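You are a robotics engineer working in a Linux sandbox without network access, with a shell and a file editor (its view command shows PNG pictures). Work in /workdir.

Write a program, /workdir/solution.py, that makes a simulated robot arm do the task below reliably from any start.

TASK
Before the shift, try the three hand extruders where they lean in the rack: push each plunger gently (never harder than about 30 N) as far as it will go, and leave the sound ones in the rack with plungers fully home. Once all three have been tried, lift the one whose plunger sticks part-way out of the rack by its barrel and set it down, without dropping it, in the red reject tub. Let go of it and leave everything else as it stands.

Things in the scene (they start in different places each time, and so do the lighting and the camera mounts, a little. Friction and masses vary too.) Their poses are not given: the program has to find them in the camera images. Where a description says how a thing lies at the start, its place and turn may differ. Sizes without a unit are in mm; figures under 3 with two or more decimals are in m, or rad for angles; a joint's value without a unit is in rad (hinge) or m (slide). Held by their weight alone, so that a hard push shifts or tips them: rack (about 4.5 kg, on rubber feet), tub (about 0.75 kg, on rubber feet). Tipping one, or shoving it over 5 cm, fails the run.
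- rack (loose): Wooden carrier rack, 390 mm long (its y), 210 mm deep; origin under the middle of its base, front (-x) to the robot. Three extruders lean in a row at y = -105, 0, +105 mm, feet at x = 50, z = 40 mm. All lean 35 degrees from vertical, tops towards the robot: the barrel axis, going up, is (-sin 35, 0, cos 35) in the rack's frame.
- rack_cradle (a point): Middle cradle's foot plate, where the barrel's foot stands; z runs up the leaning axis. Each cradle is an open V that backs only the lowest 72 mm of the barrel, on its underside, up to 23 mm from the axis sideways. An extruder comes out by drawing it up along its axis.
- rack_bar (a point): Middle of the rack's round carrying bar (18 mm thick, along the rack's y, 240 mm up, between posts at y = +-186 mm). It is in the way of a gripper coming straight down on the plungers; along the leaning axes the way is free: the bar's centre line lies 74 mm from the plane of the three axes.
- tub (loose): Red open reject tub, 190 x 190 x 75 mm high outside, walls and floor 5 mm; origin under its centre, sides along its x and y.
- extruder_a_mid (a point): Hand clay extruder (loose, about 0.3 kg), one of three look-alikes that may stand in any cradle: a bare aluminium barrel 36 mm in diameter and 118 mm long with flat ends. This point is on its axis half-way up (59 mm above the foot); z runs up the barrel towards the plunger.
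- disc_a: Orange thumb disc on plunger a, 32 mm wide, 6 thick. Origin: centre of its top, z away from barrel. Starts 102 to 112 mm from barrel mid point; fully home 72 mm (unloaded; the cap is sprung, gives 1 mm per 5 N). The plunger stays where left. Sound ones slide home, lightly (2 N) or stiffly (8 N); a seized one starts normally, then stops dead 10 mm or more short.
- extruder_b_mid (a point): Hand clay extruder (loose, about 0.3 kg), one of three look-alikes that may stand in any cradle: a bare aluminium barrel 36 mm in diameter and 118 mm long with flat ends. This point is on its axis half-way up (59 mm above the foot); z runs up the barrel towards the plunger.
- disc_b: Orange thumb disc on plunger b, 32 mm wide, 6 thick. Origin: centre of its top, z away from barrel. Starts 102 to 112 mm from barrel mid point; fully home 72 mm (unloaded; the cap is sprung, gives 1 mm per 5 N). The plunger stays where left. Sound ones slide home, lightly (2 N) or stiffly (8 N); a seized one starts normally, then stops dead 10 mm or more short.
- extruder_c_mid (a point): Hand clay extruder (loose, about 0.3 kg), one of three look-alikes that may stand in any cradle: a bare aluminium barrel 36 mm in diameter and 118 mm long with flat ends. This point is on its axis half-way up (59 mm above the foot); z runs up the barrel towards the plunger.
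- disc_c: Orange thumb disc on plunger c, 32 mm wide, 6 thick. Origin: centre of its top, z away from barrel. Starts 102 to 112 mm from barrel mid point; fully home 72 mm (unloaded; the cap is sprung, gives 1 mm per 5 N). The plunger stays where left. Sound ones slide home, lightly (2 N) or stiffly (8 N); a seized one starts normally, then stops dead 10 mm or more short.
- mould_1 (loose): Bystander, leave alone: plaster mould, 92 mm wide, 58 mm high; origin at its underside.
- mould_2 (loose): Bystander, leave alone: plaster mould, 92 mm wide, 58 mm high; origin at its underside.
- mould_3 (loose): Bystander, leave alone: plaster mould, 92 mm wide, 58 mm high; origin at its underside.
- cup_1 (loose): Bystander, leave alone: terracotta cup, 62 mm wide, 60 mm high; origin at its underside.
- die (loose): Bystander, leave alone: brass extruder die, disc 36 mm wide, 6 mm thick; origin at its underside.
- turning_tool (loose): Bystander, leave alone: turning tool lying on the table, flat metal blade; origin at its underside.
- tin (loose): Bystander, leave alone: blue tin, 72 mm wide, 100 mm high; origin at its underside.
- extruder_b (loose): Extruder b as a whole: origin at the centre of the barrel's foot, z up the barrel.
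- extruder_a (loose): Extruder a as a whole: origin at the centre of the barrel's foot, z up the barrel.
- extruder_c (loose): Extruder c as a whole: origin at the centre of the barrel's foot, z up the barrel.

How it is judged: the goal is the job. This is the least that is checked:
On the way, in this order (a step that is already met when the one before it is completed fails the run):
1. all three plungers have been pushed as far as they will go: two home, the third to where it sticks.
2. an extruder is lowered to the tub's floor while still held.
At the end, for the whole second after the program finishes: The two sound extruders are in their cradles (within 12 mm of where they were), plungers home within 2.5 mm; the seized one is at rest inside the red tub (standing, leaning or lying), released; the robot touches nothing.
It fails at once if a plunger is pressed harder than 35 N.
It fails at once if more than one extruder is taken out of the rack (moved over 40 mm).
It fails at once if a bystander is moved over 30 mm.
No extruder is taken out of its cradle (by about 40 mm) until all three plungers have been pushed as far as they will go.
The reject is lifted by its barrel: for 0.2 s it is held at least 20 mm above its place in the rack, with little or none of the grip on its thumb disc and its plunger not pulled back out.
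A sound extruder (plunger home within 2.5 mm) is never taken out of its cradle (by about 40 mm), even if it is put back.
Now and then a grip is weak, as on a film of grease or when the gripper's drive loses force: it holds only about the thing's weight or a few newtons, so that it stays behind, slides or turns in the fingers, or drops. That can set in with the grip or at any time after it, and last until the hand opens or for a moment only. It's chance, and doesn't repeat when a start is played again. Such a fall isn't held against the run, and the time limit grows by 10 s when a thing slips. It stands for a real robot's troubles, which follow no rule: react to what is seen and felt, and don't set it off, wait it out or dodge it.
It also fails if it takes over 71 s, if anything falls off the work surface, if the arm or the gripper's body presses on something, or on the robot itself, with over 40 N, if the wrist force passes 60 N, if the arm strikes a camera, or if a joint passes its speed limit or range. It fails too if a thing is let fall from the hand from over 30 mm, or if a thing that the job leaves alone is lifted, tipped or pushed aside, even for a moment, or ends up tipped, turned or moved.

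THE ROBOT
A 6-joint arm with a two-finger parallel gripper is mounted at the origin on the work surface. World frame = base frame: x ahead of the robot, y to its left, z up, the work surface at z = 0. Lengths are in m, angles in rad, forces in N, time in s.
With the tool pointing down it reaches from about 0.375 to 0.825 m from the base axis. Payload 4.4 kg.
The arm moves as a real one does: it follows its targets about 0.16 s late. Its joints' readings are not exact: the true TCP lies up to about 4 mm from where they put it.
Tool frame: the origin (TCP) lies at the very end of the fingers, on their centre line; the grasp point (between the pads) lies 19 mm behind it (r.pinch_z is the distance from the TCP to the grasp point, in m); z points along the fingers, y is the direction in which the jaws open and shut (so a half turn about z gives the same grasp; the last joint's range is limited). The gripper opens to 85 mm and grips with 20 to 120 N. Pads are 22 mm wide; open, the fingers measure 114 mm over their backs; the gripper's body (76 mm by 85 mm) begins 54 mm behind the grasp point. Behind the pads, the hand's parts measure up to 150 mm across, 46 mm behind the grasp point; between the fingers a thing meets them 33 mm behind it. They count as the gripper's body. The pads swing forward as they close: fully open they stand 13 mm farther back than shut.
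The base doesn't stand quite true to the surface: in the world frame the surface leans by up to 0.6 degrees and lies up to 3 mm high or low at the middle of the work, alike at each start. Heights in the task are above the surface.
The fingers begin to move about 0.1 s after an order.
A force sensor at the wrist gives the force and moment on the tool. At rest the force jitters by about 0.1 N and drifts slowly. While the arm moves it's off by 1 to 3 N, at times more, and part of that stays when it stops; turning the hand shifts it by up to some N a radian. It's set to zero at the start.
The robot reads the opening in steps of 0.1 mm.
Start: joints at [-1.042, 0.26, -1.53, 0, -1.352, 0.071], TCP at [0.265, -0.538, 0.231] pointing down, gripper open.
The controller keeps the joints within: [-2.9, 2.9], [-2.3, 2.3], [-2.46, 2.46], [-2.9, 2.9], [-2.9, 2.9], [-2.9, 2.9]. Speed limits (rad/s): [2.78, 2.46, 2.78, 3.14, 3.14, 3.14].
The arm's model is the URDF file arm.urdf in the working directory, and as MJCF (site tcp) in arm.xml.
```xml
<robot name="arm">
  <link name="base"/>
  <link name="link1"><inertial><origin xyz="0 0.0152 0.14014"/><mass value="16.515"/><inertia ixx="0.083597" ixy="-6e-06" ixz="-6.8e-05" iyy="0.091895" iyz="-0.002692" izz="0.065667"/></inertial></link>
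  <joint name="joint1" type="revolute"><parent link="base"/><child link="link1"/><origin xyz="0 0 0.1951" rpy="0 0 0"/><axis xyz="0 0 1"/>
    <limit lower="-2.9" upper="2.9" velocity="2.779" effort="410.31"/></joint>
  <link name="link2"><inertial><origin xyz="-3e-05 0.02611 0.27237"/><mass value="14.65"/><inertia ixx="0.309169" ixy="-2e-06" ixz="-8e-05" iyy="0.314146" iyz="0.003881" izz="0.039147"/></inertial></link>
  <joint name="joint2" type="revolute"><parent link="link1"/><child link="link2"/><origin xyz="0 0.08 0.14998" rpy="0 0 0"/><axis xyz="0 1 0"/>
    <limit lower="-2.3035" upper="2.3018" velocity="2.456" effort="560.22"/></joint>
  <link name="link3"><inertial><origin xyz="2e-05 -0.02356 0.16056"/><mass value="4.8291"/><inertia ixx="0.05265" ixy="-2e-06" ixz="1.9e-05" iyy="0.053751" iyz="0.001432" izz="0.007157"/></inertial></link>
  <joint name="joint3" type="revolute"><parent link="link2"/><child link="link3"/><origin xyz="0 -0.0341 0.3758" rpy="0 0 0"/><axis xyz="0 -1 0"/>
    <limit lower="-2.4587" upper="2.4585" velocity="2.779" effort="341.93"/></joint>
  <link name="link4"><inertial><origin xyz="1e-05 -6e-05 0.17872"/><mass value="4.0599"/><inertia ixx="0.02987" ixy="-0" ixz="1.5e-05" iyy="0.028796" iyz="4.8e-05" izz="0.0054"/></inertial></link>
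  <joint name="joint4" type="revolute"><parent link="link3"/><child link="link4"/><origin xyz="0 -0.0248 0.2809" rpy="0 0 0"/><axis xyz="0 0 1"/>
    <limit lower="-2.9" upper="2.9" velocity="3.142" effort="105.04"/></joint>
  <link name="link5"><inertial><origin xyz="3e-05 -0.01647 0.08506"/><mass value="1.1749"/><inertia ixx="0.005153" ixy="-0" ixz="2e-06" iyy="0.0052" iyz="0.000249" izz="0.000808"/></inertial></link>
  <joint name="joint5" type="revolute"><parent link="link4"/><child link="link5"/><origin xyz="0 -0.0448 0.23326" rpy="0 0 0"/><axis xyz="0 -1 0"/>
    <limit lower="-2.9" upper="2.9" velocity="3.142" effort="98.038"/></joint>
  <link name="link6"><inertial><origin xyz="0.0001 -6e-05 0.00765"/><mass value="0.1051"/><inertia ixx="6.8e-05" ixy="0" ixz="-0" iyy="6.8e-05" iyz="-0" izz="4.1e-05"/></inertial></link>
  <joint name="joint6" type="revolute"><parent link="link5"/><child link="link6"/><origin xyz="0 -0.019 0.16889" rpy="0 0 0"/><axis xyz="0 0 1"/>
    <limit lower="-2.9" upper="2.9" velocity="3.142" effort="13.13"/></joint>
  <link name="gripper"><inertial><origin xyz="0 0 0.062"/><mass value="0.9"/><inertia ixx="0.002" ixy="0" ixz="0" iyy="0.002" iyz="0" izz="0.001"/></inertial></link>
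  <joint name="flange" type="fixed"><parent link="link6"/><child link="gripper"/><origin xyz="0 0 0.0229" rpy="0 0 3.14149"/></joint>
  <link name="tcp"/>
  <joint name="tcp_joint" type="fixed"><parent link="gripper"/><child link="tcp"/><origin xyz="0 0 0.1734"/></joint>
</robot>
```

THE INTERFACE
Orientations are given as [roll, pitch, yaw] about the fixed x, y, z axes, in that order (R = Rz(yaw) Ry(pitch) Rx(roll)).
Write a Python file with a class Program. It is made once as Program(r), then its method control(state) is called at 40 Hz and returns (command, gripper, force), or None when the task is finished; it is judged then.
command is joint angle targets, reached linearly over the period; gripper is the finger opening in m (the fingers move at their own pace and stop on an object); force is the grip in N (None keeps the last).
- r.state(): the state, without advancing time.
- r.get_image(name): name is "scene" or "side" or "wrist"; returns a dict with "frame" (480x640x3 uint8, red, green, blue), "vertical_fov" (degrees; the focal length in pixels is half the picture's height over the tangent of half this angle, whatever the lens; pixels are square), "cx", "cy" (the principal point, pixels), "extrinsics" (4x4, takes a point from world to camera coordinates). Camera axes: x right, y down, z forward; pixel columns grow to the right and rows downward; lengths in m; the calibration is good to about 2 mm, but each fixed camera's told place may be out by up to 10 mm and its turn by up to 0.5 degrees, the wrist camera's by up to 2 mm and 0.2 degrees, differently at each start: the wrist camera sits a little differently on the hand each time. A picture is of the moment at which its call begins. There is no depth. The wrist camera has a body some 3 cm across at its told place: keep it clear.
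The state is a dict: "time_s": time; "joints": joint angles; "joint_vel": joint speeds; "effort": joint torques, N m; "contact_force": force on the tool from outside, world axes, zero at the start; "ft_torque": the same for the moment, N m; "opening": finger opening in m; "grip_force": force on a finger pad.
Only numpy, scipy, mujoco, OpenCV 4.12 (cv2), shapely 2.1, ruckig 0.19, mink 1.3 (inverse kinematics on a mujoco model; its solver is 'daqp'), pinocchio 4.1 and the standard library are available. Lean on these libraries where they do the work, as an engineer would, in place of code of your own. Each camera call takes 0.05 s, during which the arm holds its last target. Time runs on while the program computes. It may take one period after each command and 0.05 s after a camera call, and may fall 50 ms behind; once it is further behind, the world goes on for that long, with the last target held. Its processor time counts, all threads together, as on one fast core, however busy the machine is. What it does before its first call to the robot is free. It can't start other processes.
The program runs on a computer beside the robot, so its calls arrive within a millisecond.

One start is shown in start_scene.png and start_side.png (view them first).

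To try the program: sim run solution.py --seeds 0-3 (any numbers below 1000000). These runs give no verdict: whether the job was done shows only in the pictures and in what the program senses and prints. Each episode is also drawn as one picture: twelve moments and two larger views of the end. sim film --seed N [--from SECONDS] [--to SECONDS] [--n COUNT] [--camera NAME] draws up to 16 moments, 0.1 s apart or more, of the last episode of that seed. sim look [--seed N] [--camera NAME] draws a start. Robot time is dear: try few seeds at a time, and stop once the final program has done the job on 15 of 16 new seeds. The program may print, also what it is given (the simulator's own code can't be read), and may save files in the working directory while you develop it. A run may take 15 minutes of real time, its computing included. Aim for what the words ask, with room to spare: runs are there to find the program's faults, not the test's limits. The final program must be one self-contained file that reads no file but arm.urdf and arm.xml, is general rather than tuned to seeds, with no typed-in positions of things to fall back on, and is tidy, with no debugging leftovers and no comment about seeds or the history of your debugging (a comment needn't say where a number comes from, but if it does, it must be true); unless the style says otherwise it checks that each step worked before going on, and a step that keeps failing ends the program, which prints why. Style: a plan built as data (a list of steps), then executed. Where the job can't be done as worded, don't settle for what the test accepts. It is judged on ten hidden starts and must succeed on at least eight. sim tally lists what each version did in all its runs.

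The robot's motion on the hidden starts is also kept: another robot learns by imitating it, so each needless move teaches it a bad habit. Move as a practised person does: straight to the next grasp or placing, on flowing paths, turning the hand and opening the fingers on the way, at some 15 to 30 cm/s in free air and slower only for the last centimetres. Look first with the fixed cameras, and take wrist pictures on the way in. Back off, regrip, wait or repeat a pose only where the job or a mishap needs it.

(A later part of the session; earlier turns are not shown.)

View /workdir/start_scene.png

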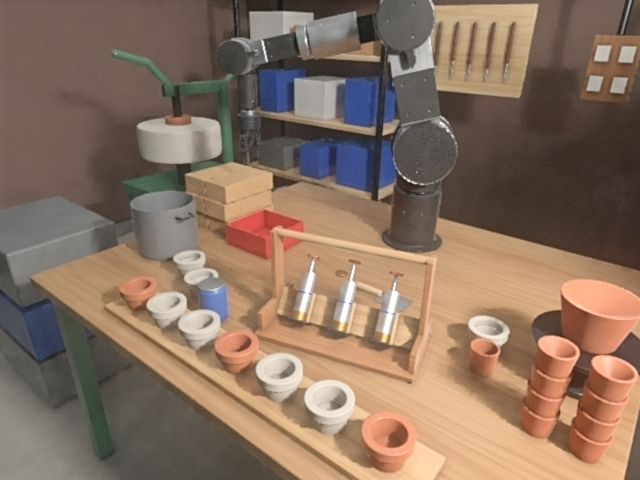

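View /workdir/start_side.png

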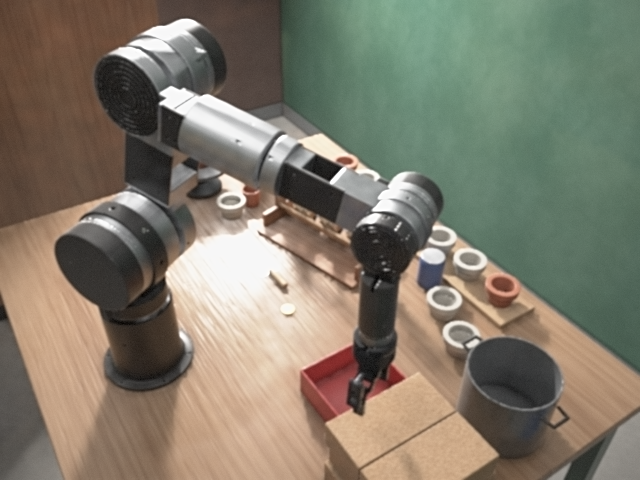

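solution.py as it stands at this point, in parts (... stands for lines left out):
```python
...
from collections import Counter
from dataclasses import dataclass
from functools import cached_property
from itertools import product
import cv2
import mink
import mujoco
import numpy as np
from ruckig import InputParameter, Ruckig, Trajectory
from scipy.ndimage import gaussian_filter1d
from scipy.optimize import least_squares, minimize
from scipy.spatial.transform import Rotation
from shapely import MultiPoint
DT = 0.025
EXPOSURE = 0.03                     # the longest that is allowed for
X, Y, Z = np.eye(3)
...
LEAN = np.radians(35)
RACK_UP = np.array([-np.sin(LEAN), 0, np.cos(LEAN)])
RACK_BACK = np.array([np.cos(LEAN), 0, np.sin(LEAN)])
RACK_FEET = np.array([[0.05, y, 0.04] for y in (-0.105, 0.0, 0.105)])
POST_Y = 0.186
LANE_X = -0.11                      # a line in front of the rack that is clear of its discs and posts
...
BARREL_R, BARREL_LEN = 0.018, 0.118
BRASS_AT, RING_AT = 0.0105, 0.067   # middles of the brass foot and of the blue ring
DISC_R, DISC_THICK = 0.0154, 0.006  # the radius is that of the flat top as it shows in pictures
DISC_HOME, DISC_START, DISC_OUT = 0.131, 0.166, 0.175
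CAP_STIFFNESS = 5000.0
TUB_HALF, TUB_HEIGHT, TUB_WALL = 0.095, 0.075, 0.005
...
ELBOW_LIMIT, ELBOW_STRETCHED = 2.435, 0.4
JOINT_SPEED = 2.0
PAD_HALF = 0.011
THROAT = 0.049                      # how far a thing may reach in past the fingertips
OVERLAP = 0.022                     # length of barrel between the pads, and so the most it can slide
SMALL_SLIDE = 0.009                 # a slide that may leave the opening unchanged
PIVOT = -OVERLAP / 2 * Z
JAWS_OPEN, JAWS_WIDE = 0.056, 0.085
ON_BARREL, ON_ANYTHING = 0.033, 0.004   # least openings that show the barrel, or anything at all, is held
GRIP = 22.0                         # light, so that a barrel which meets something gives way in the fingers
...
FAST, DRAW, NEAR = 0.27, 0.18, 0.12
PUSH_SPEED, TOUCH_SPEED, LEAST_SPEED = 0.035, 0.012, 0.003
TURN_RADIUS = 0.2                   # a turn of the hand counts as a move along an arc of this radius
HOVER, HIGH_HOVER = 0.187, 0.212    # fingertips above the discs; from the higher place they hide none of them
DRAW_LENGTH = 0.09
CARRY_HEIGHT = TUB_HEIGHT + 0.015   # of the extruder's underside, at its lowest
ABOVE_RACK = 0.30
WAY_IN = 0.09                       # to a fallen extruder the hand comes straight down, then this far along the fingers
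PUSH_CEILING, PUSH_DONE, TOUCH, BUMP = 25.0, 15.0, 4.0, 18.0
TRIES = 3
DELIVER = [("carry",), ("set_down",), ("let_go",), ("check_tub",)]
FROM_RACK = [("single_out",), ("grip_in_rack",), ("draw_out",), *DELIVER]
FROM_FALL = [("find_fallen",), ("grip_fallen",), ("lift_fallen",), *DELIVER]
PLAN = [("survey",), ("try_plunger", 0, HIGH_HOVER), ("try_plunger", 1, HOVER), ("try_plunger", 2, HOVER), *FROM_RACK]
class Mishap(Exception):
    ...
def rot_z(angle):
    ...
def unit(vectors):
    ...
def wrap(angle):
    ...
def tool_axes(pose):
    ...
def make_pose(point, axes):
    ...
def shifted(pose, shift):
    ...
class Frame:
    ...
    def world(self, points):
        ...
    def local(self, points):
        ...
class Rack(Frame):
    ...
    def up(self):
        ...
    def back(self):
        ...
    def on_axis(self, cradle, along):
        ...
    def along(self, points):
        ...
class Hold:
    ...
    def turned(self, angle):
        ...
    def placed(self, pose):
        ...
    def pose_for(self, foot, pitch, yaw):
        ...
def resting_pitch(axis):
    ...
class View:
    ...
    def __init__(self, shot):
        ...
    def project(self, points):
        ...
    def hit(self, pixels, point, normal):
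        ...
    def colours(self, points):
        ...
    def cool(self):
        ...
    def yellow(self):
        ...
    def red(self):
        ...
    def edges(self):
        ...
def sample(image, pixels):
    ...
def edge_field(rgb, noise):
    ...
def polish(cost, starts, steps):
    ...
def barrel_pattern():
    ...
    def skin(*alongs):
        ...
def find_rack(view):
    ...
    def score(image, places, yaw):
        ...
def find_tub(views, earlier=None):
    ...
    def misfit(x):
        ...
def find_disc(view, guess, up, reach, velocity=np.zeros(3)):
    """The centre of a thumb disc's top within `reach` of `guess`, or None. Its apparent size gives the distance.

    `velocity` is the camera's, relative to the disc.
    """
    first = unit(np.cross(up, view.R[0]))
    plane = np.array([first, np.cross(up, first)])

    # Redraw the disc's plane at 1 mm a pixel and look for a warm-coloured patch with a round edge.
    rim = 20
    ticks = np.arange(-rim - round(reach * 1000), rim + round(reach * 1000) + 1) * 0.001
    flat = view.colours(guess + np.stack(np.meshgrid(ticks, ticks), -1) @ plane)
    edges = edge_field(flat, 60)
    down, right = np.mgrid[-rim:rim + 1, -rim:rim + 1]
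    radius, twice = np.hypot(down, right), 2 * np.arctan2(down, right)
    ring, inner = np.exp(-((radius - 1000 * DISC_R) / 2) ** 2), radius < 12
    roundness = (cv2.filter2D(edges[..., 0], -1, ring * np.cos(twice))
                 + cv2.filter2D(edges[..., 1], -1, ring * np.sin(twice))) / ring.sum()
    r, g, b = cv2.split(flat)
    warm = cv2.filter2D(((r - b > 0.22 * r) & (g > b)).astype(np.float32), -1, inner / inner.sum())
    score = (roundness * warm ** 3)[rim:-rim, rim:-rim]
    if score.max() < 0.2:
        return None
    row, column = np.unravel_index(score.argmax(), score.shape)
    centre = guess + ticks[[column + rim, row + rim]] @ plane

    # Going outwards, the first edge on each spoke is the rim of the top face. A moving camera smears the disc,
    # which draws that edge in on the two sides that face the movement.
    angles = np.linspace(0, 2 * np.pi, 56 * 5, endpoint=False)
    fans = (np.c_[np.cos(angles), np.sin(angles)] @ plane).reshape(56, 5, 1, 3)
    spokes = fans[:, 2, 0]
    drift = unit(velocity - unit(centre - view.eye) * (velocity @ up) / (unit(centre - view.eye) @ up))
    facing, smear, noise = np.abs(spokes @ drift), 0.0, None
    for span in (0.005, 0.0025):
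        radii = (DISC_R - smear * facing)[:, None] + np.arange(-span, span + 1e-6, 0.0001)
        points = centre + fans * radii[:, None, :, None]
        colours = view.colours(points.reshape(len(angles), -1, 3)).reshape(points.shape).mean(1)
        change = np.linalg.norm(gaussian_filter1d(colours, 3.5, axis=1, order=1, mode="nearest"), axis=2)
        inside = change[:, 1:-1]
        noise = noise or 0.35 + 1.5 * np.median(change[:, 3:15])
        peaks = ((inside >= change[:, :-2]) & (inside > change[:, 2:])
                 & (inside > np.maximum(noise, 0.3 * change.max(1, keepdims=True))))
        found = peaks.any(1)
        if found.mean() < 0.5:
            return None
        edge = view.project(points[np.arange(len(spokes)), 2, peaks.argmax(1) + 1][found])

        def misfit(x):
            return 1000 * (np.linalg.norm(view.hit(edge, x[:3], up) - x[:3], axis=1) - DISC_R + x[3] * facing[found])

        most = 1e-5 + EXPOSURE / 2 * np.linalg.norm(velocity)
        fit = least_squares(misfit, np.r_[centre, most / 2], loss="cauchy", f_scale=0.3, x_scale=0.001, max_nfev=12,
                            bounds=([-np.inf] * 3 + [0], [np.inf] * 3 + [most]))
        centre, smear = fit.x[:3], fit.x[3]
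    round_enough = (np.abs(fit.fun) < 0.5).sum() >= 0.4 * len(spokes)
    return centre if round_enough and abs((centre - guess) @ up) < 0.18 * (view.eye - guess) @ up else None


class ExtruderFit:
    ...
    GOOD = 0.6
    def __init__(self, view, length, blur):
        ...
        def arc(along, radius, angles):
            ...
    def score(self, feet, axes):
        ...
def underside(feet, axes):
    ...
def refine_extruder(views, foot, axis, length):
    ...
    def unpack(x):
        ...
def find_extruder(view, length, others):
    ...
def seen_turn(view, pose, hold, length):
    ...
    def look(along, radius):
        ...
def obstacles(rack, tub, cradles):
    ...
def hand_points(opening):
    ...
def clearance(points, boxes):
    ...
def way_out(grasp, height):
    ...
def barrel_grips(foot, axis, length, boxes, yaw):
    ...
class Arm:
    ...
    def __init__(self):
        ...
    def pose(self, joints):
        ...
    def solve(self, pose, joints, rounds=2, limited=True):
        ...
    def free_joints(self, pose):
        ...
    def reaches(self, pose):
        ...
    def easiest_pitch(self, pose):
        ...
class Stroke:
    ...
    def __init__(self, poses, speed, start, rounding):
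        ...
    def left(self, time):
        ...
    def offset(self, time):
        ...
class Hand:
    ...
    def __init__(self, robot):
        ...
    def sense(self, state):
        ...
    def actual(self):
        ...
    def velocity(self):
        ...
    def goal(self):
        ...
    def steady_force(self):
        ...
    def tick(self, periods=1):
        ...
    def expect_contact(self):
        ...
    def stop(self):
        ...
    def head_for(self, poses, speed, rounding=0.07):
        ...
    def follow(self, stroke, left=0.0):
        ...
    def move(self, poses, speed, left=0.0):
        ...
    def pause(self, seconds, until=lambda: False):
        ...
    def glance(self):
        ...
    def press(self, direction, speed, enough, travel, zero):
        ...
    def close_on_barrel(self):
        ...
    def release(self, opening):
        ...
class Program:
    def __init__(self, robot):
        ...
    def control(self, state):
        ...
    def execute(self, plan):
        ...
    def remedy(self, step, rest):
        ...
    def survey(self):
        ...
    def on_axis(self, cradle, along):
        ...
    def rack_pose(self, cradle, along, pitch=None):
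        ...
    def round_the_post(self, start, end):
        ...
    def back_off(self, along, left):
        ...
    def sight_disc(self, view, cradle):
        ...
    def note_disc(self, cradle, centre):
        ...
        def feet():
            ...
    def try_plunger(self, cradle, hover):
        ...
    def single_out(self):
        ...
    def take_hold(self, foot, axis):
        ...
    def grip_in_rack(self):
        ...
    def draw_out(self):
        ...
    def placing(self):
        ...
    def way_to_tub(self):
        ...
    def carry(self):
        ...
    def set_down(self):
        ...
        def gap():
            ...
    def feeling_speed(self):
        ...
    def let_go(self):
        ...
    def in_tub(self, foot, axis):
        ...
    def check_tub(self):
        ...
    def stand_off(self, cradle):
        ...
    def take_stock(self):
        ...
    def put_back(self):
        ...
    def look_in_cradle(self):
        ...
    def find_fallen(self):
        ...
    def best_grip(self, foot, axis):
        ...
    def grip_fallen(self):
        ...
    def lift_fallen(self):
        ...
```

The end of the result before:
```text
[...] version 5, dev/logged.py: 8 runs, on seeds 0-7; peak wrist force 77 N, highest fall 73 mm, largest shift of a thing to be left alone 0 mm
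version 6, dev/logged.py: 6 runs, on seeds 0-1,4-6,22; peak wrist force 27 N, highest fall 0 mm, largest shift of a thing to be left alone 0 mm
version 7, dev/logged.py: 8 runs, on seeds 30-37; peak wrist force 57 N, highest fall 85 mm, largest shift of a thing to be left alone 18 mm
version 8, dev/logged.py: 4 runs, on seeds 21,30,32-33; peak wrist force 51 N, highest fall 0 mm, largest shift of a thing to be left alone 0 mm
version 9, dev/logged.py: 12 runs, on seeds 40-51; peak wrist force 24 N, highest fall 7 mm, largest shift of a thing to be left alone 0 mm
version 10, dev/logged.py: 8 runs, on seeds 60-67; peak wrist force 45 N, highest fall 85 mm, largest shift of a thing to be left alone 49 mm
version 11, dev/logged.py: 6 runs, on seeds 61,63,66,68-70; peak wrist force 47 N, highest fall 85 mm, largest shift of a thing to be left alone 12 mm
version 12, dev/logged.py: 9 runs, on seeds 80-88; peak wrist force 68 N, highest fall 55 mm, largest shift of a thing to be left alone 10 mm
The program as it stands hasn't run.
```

```bash
cd /workdir && sed -n 730,757p solution.py; echo ......; sed -n 998,1025p solution.py; wc -l solution.py
```

```bash
cd /workdir && cat dev/plot.py dev/ren.py; cat > dev/t17.py <<'E'
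import pickle,sys,numpy as np
sys.path.insert(0,'.')
from solution import *
d=pickle.load(open('data/b4/r_86.pkl','rb'))
pics=d['pics']
rack=find_rack(View(pics[0][1]));print(rack, d['rack'])
arm=Arm()
class R: pass
p=Program.__new__(Program);p.rack=rack;p.discs={};p.stops={}
class H: pass
p.hand=H()
k=0
for n,im,st,step in pics[2:5]:
    q=np.array(st['joints']);v=(arm.pose(q+DT*np.array(st['joint_vel']))-arm.pose(q))[:3]/DT
    p.hand.velocity=v
    V=View(im)
    g=p.on_axis(k,DISC_START)
    print(step,st['time_s'],k,v.round(2),g.round(4))
    for reach in(.02,.03,.045):
        c=find_disc(V,g,p.rack.up,reach,v);print(reach,None if c is None else ((c-g)@np.c_[p.rack.back,np.cross(p.rack.up,p.rack.back),p.rack.up]*1000).round(1))
    c=p.sight_disc(V,k)
    if c is not None: p.note_disc(k,c);k+=1
print(d['discs'])
E
python dev/t17.py
```

```text
            yield from self.tick()

    def glance(self):
        """A wrist picture on the move: the target is set one period ahead, as it is held during the picture."""
        yield from self.tick(2)
        view = View(self.robot.get_image("wrist"))
        self.clock += DT
        return view

    def press(self, direction, speed, enough, travel, zero):
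        """Creep along `direction` until it resists with `enough`; returns that force, or None after `travel`.

        The arm follows late, so the target is kept so little ahead of it that a sprung cap which stopped dead
        would be loaded with no more than PUSH_CEILING.
        """
        start = self.goal[:3]
        while (self.goal[:3] - start) @ direction < travel:
            before, force = (zero - np.array(self.forces[-2:])) @ direction
            lead = (self.goal - self.actual)[:3] @ direction
            self.expect_contact()
            if force >= enough and before + force >= 1.4 * enough:
                self.base = shifted(self.base, -lead * direction)
                return force
            room = (PUSH_CEILING - max(force, 0.0)) / CAP_STIFFNESS - lead
            self.base = shifted(self.base, direction * np.clip(room, LEAST_SPEED * DT, speed * DT))
            yield from self.tick()
        return None

......
        return [*out, *self.round_the_post([here, *out][-1], over), over, shifted(place, (self.hold.slack + 0.002) * Z)]

    def carry(self):
        """Swing the extruder over to the tub, looking on the way whether it has turned in the fingers."""
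        hand = self.hand
        stroke = hand.head_for(self.way_to_tub(), FAST)
        yield from hand.follow(stroke, left=0.14)
        if resting_pitch(self.hold.axis)[1] and hand.opening > ON_BARREL:
            view = yield from hand.glance()
            turn = seen_turn(view, hand.actual, self.hold, self.length)
            print("turn %.1f" % np.degrees(turn))
            if abs(turn) > np.radians(10):
                print(f"The extruder has turned {np.degrees(turn):.0f} degrees in the fingers; setting it upright.")
                self.hold = self.hold.turned(turn)
                hand.stop()
                stroke = hand.head_for(self.way_to_tub(), DRAW)
        yield from hand.follow(stroke, left=0.03)

        # A barrel that has slid far towards the fingertips changes the opening; if that is as it was, go on lower.
        if abs(hand.opening - hand.gripped_at) < 0.00025 and self.hold.slack > SMALL_SLIDE:
            yield from hand.move([shifted(hand.goal, (SMALL_SLIDE - self.hold.slack) * Z)], NEAR)
        print("dopen %.1f" % (1000 * (hand.opening - hand.gripped_at)))
        yield from hand.follow(stroke)

    def set_down(self):
        """Feel for the tub's floor."""
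        hand = self.hand

1183 solution.py
```

```text
import sys,pickle; sys.path.insert(0,'.')
from solution import *
arm=Arm();out=[];pics=[]
for s in sys.argv[1:]:
    D=pickle.load(open('data/r_%s.pkl'%s,'rb'));L=D['log'][:-1];R=Rack(*D['rack'])
    t=np.array([l[0]['time_s'] for l in L]);F=np.array([l[0]['contact_force'] for l in L]);P=np.array([arm.pose(l[0]['joints']) for l in L])
    sp=np.r_[0,np.linalg.norm(np.diff(P[:,:3],axis=0),axis=1)/np.diff(t)]
    W=1900;H=330;im=np.full((H,W,3),255,np.uint8);X=t/t[-1]*(W-10)
    def line(y,c): cv2.polylines(im,[np.int32(np.c_[X,H-80-y*5]*8)],False,c,1,cv2.LINE_AA,3)
    for y in range(-10,50,10): line(t*0+y,(220,220,220))
    for k in range(int(t[-1])+1): cv2.putText(im,str(k),(int(k/t[-1]*(W-10)),H-5),0,.4,(0,0,0))
    for i in range(1,len(L)):
        if L[i][2]!=L[i-1][2]: cv2.line(im,(int(X[i]),0),(int(X[i]),H),(200,200,200));cv2.putText(im,str(L[i][2]),(int(X[i]),12+12*(i%3)),0,.4,(0,0,0))
    line(F@R.up,(0,0,255));line(F@R.back,(0,160,0));line(F@rot_z(R.yaw)[:,1],(255,0,0));line(sp*100,(0,0,0))
    line(np.array([l[0]['opening'] for l in L])*500,(200,0,200));line(np.array([l[0]['grip_force'] for l in L])/2,(0,180,220))
    cv2.putText(im,s,(5,15),0,.6,(0,0,0));out.append(im)
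    w=[p[1]['frame'] for p in D['pics'] if p[0]=='wrist'][:4];pics.append(np.hstack(w))
cv2.imwrite('pics/plot.png',np.vstack(out));cv2.imwrite('pics/z.png',cv2.resize(np.vstack(pics),None,fx=.75,fy=.75,interpolation=cv2.INTER_AREA)[:,:,::-1])
import sys,re,os
seed=None
for l in sys.stdin:
    m=re.match(r'seed (\d+):',l)
    if m: seed=m.group(1)
    m=re.search(r'FILE (\S+)',l)
    if m: os.rename(m.group(1),'/workdir/data/%s_%s.pkl'%(sys.argv[1],seed))
    elif len(sys.argv)>2: print(l,end='')
Rack(origin=array([0.56764921, 0.12657995, 0.        ]), yaw=np.float64(0.2857776877533192)) (array([ 5.56045454e-01,  1.13642451e-01, -4.65517259e-06]), np.float64(0.2838399080790312))
try_plunger 2.85 0 [0.11 0.22 0.01] [0.5539 0.0131 0.176 ]
0.02 [-11.9  -8.4   5.1]
0.03 [-11.9  -8.4   5.1]
0.045 [-11.9  -8.4   5.1]
try_plunger 6.675 1 [-0.08  0.19  0.12] [0.5127 0.1017 0.176 ]
0.02 None
0.03 None
0.045 None
try_plunger 7.9 1 [-0.01 -0.01 -0.02] [0.5127 0.1017 0.176 ]
0.02 [ 0.  -0.4  0.7]
0.03 [ 0.  -0.4  0.7]
0.045 [ 0.  -0.4  0.7]
{0: array([0.54407442, 0.00145019, 0.17335824]), 1: array([0.52442887, 0.10492192, 0.15655146]), 2: array([0.48438991, 0.20091069, 0.17560492])}
```

```bash
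cd /workdir && cat >> dev/t17.py <<'E'
import inspect,solution
src=inspect.getsource(find_disc).replace("    if score.max() < 0.2:","    print('score',score.max())\n    if score.max() < 0.2:").replace("        if found.mean() < 0.5:","        print('found',found.mean(),noise)\n        if found.mean() < 0.5:").replace("    round_enough =","    print('round',(np.abs(fit.fun)<.5).sum()/56,smear,((centre-guess)@np.c_[plane[0],plane[1],up]*1000).round(1),.18*(view.eye-guess)@up, np.round(fit.fun,1))\n    round_enough =")
exec(src,solution.__dict__)
n,im,st,step=pics[3];V=View(im)
q=np.array(st['joints']);v=(arm.pose(q+DT*np.array(st['joint_vel']))-arm.pose(q))[:3]/DT
g=np.array([0.5127,0.1017,0.176])
print(solution.find_disc(V,g,p.rack.up,.02,v))
print(solution.find_disc(V,g,p.rack.up,.02))
u=V.project(g);print(u)
f=im['frame'];x,y=int(u[0]),int(u[1])
cv2.imwrite('pics/a.png',cv2.resize(f[max(y-110,0):y+110,max(x-130,0):x+130,::-1],None,fx=4,fy=4))
E
python dev/t17.py | tail -22
```

View /workdir/pics/a.png

```text
try_plunger 6.675 1 [-0.08  0.19  0.12] [0.5127 0.1017 0.176 ]
0.02 None
0.03 None
0.045 None
try_plunger 7.9 1 [-0.01 -0.01 -0.02] [0.5127 0.1017 0.176 ]
0.02 [ 0.  -0.4  0.7]
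0.03 [ 0.  -0.4  0.7]
0.045 [ 0.  -0.4  0.7]
{0: array([0.54407442, 0.00145019, 0.17335824]), 1: array([0.52442887, 0.10492192, 0.15655146]), 2: array([0.48438991, 0.20091069, 0.17560492])}
score 0.712482219283302
found 1.0 0.4641583
found 0.19642857142857142 0.4641583
None
score 0.712482219283302
found 1.0 0.4641583
found 1.0 0.4641583
round 0.9464285714285714 5e-06 [-0.  -1.  -0.2] 0.028569205155237785 [ 0.3 -1.2 -1.  -1.   0.1 -0.1 -0.1  0.1  0.2 -0.1 -0.2 -0.   0.1 -0.
 -0.1  0.1  0.2 -0.  -0.1 -0.   0.2 -0.  -0.1 -0.   0.2  0.  -0.1  0.
  0.2  0.  -0.1 -0.1  0.2  0.  -0.1 -0.1  0.2  0.  -0.2 -0.1  0.3 -0.
 -0.2 -0.1  0.2 -0.1 -0.1 -0.   0.3  0.1 -0.   0.1  0.2 -0.  -0.1  0.1]
[0.51302863 0.10075238 0.17583872]
[ 89.53240967 335.13897213]
```

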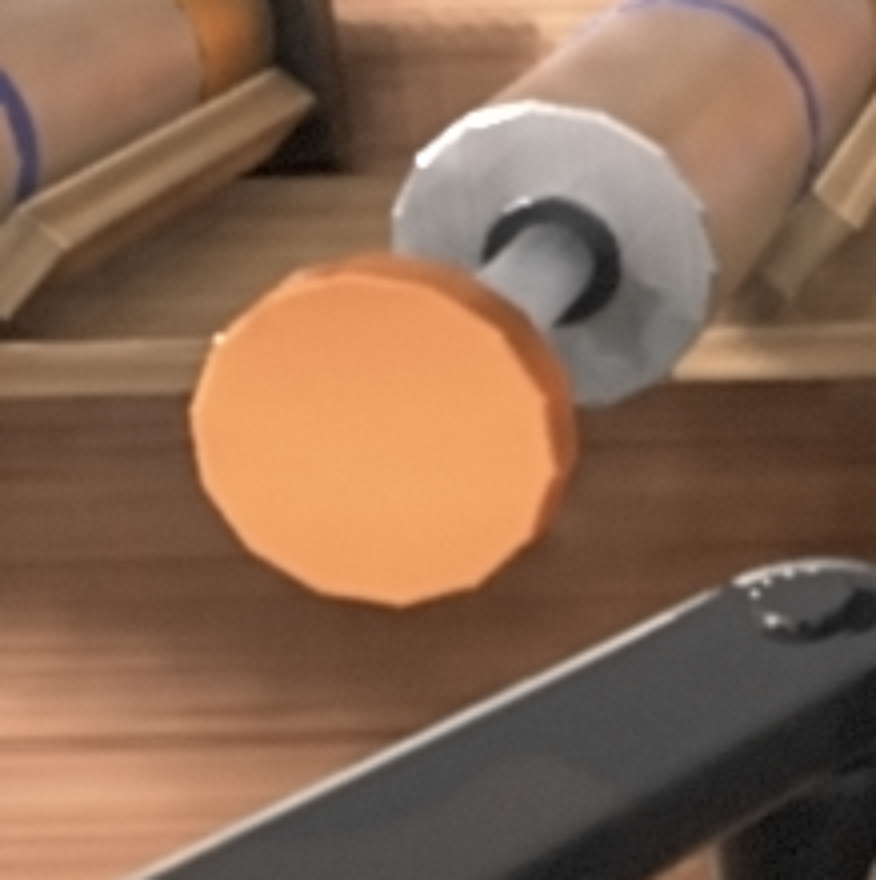

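```bash
cd /workdir && cat > dev/t18.py <<'E'
import pickle,sys,glob,numpy as np,inspect,time
sys.path.insert(0,'.')
import solution
from solution import *
arm=Arm()
base=inspect.getsource(find_disc)
def variant(*reps):
    s=base
    for a,b in reps:
        assert a in s,a
        s=s.replace(a,b)
    ns=dict(solution.__dict__);exec(s,ns);return ns['find_disc']
V={'old':find_disc,
 'l1':variant(('for span in (0.005, 0.0025):','for span, loss in ((0.005, "soft_l1"), (0.0025, "cauchy")):'),('loss="cauchy", f','loss=loss, f')),
 'zero':variant(('np.r_[centre, most / 2]','np.r_[centre, max(smear,1e-6)]')),
 'l1carry':variant(('for span in (0.005, 0.0025):','for span, loss in ((0.005, "soft_l1"), (0.0025, "cauchy")):'),('loss="cauchy", f','loss=loss, f'),('np.r_[centre, most / 2]','np.r_[centre, smear or most / 2]')),
 'l1carry30':variant(('for span in (0.005, 0.0025):','for span, loss in ((0.005, "soft_l1"), (0.0025, "cauchy")):'),('loss="cauchy", f','loss=loss, f'),('np.r_[centre, most / 2]','np.r_[centre, smear or most / 2]'),('max_nfev=12','max_nfev=25')),
}
res={k:[] for k in V};T={k:0 for k in V}
rng=np.random.default_rng(0)
seen=set()
for f in sorted(glob.glob('data/r_*.pkl')):
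    d=pickle.load(open(f,'rb'))
    if 'rack' not in d or not d.get('discs') or len(d['discs'])<3: continue
    R=Rack(*d['rack'])
    ps=[p for p in d['pics'] if p[0]=='wrist' and p[3]=='try_plunger'][:3]
    for n,im,st,step in ps:
        q=np.array(st['joints']);P=arm.pose(q);v=(arm.pose(q+DT*np.array(st['joint_vel']))-P)[:3]/DT
        k=int(np.argmin([abs(R.local(P[:3]+v*.3)[1]-y) for y in RACK_FEET[:,1]]))
        W=View(im);ref=R.on_axis(k,DISC_START)
        for t in range(5):
            g=ref+rng.normal(0,.003,3)
            for name,fn in V.items():
                t0=time.time();c=fn(W,g,R.up,.02,v);T[name]+=time.time()-t0
                res[name].append(np.full(3,np.nan) if c is None else (c-ref)@np.c_[R.back,np.cross(R.up,R.back),R.up]*1000)
for k,r in res.items():
    r=np.array(r).reshape(-1,5,3);print(k,r.shape,'miss',np.isnan(r[...,0]).sum(),'spread',np.nanpercentile(np.nanmax(r,1)-np.nanmin(r,1),[50,95,100],axis=0).round(1).tolist(),'sd',np.nanstd(r.reshape(-1,3),0).round(2),'max',np.nanmax(abs(r.reshape(-1,3)),0).round(1),'ms',round(T[k]/r.shape[0]/5*1000,1))
E
python dev/t18.py
```

```text
old (150, 5, 3) miss 3 spread [[0.2, 0.2, 0.5], [3.3, 3.4, 6.8], [5.0, 5.2, 13.5]] sd [1.23 1.13 4.56] max [ 5.6  5.  20.7] ms 12.9
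l1 (150, 5, 3) miss 25 spread [[0.2, 0.2, 0.5], [2.4, 2.8, 5.8], [5.8, 4.0, 10.4]] sd [1.21 1.23 4.7 ] max [ 6.9  6.5 20.7] ms 12.6
zero (150, 5, 3) miss 5 spread [[0.1, 0.1, 0.3], [2.9, 2.8, 6.0], [5.6, 5.5, 11.1]] sd [1.22 1.19 4.44] max [ 5.4  5.  22.2] ms 11.6
l1carry (150, 5, 3) miss 20 spread [[0.1, 0.1, 0.3], [1.8, 1.8, 3.8], [6.3, 5.9, 11.7]] sd [1.13 1.16 4.81] max [ 5.6  4.9 20.9] ms 11.7
l1carry30 (150, 5, 3) miss 19 spread [[0.1, 0.1, 0.3], [1.2, 1.6, 3.0], [6.3, 5.9, 11.7]] sd [1.13 1.15 4.79] max [ 4.3  4.9 20.9] ms 12.3
```

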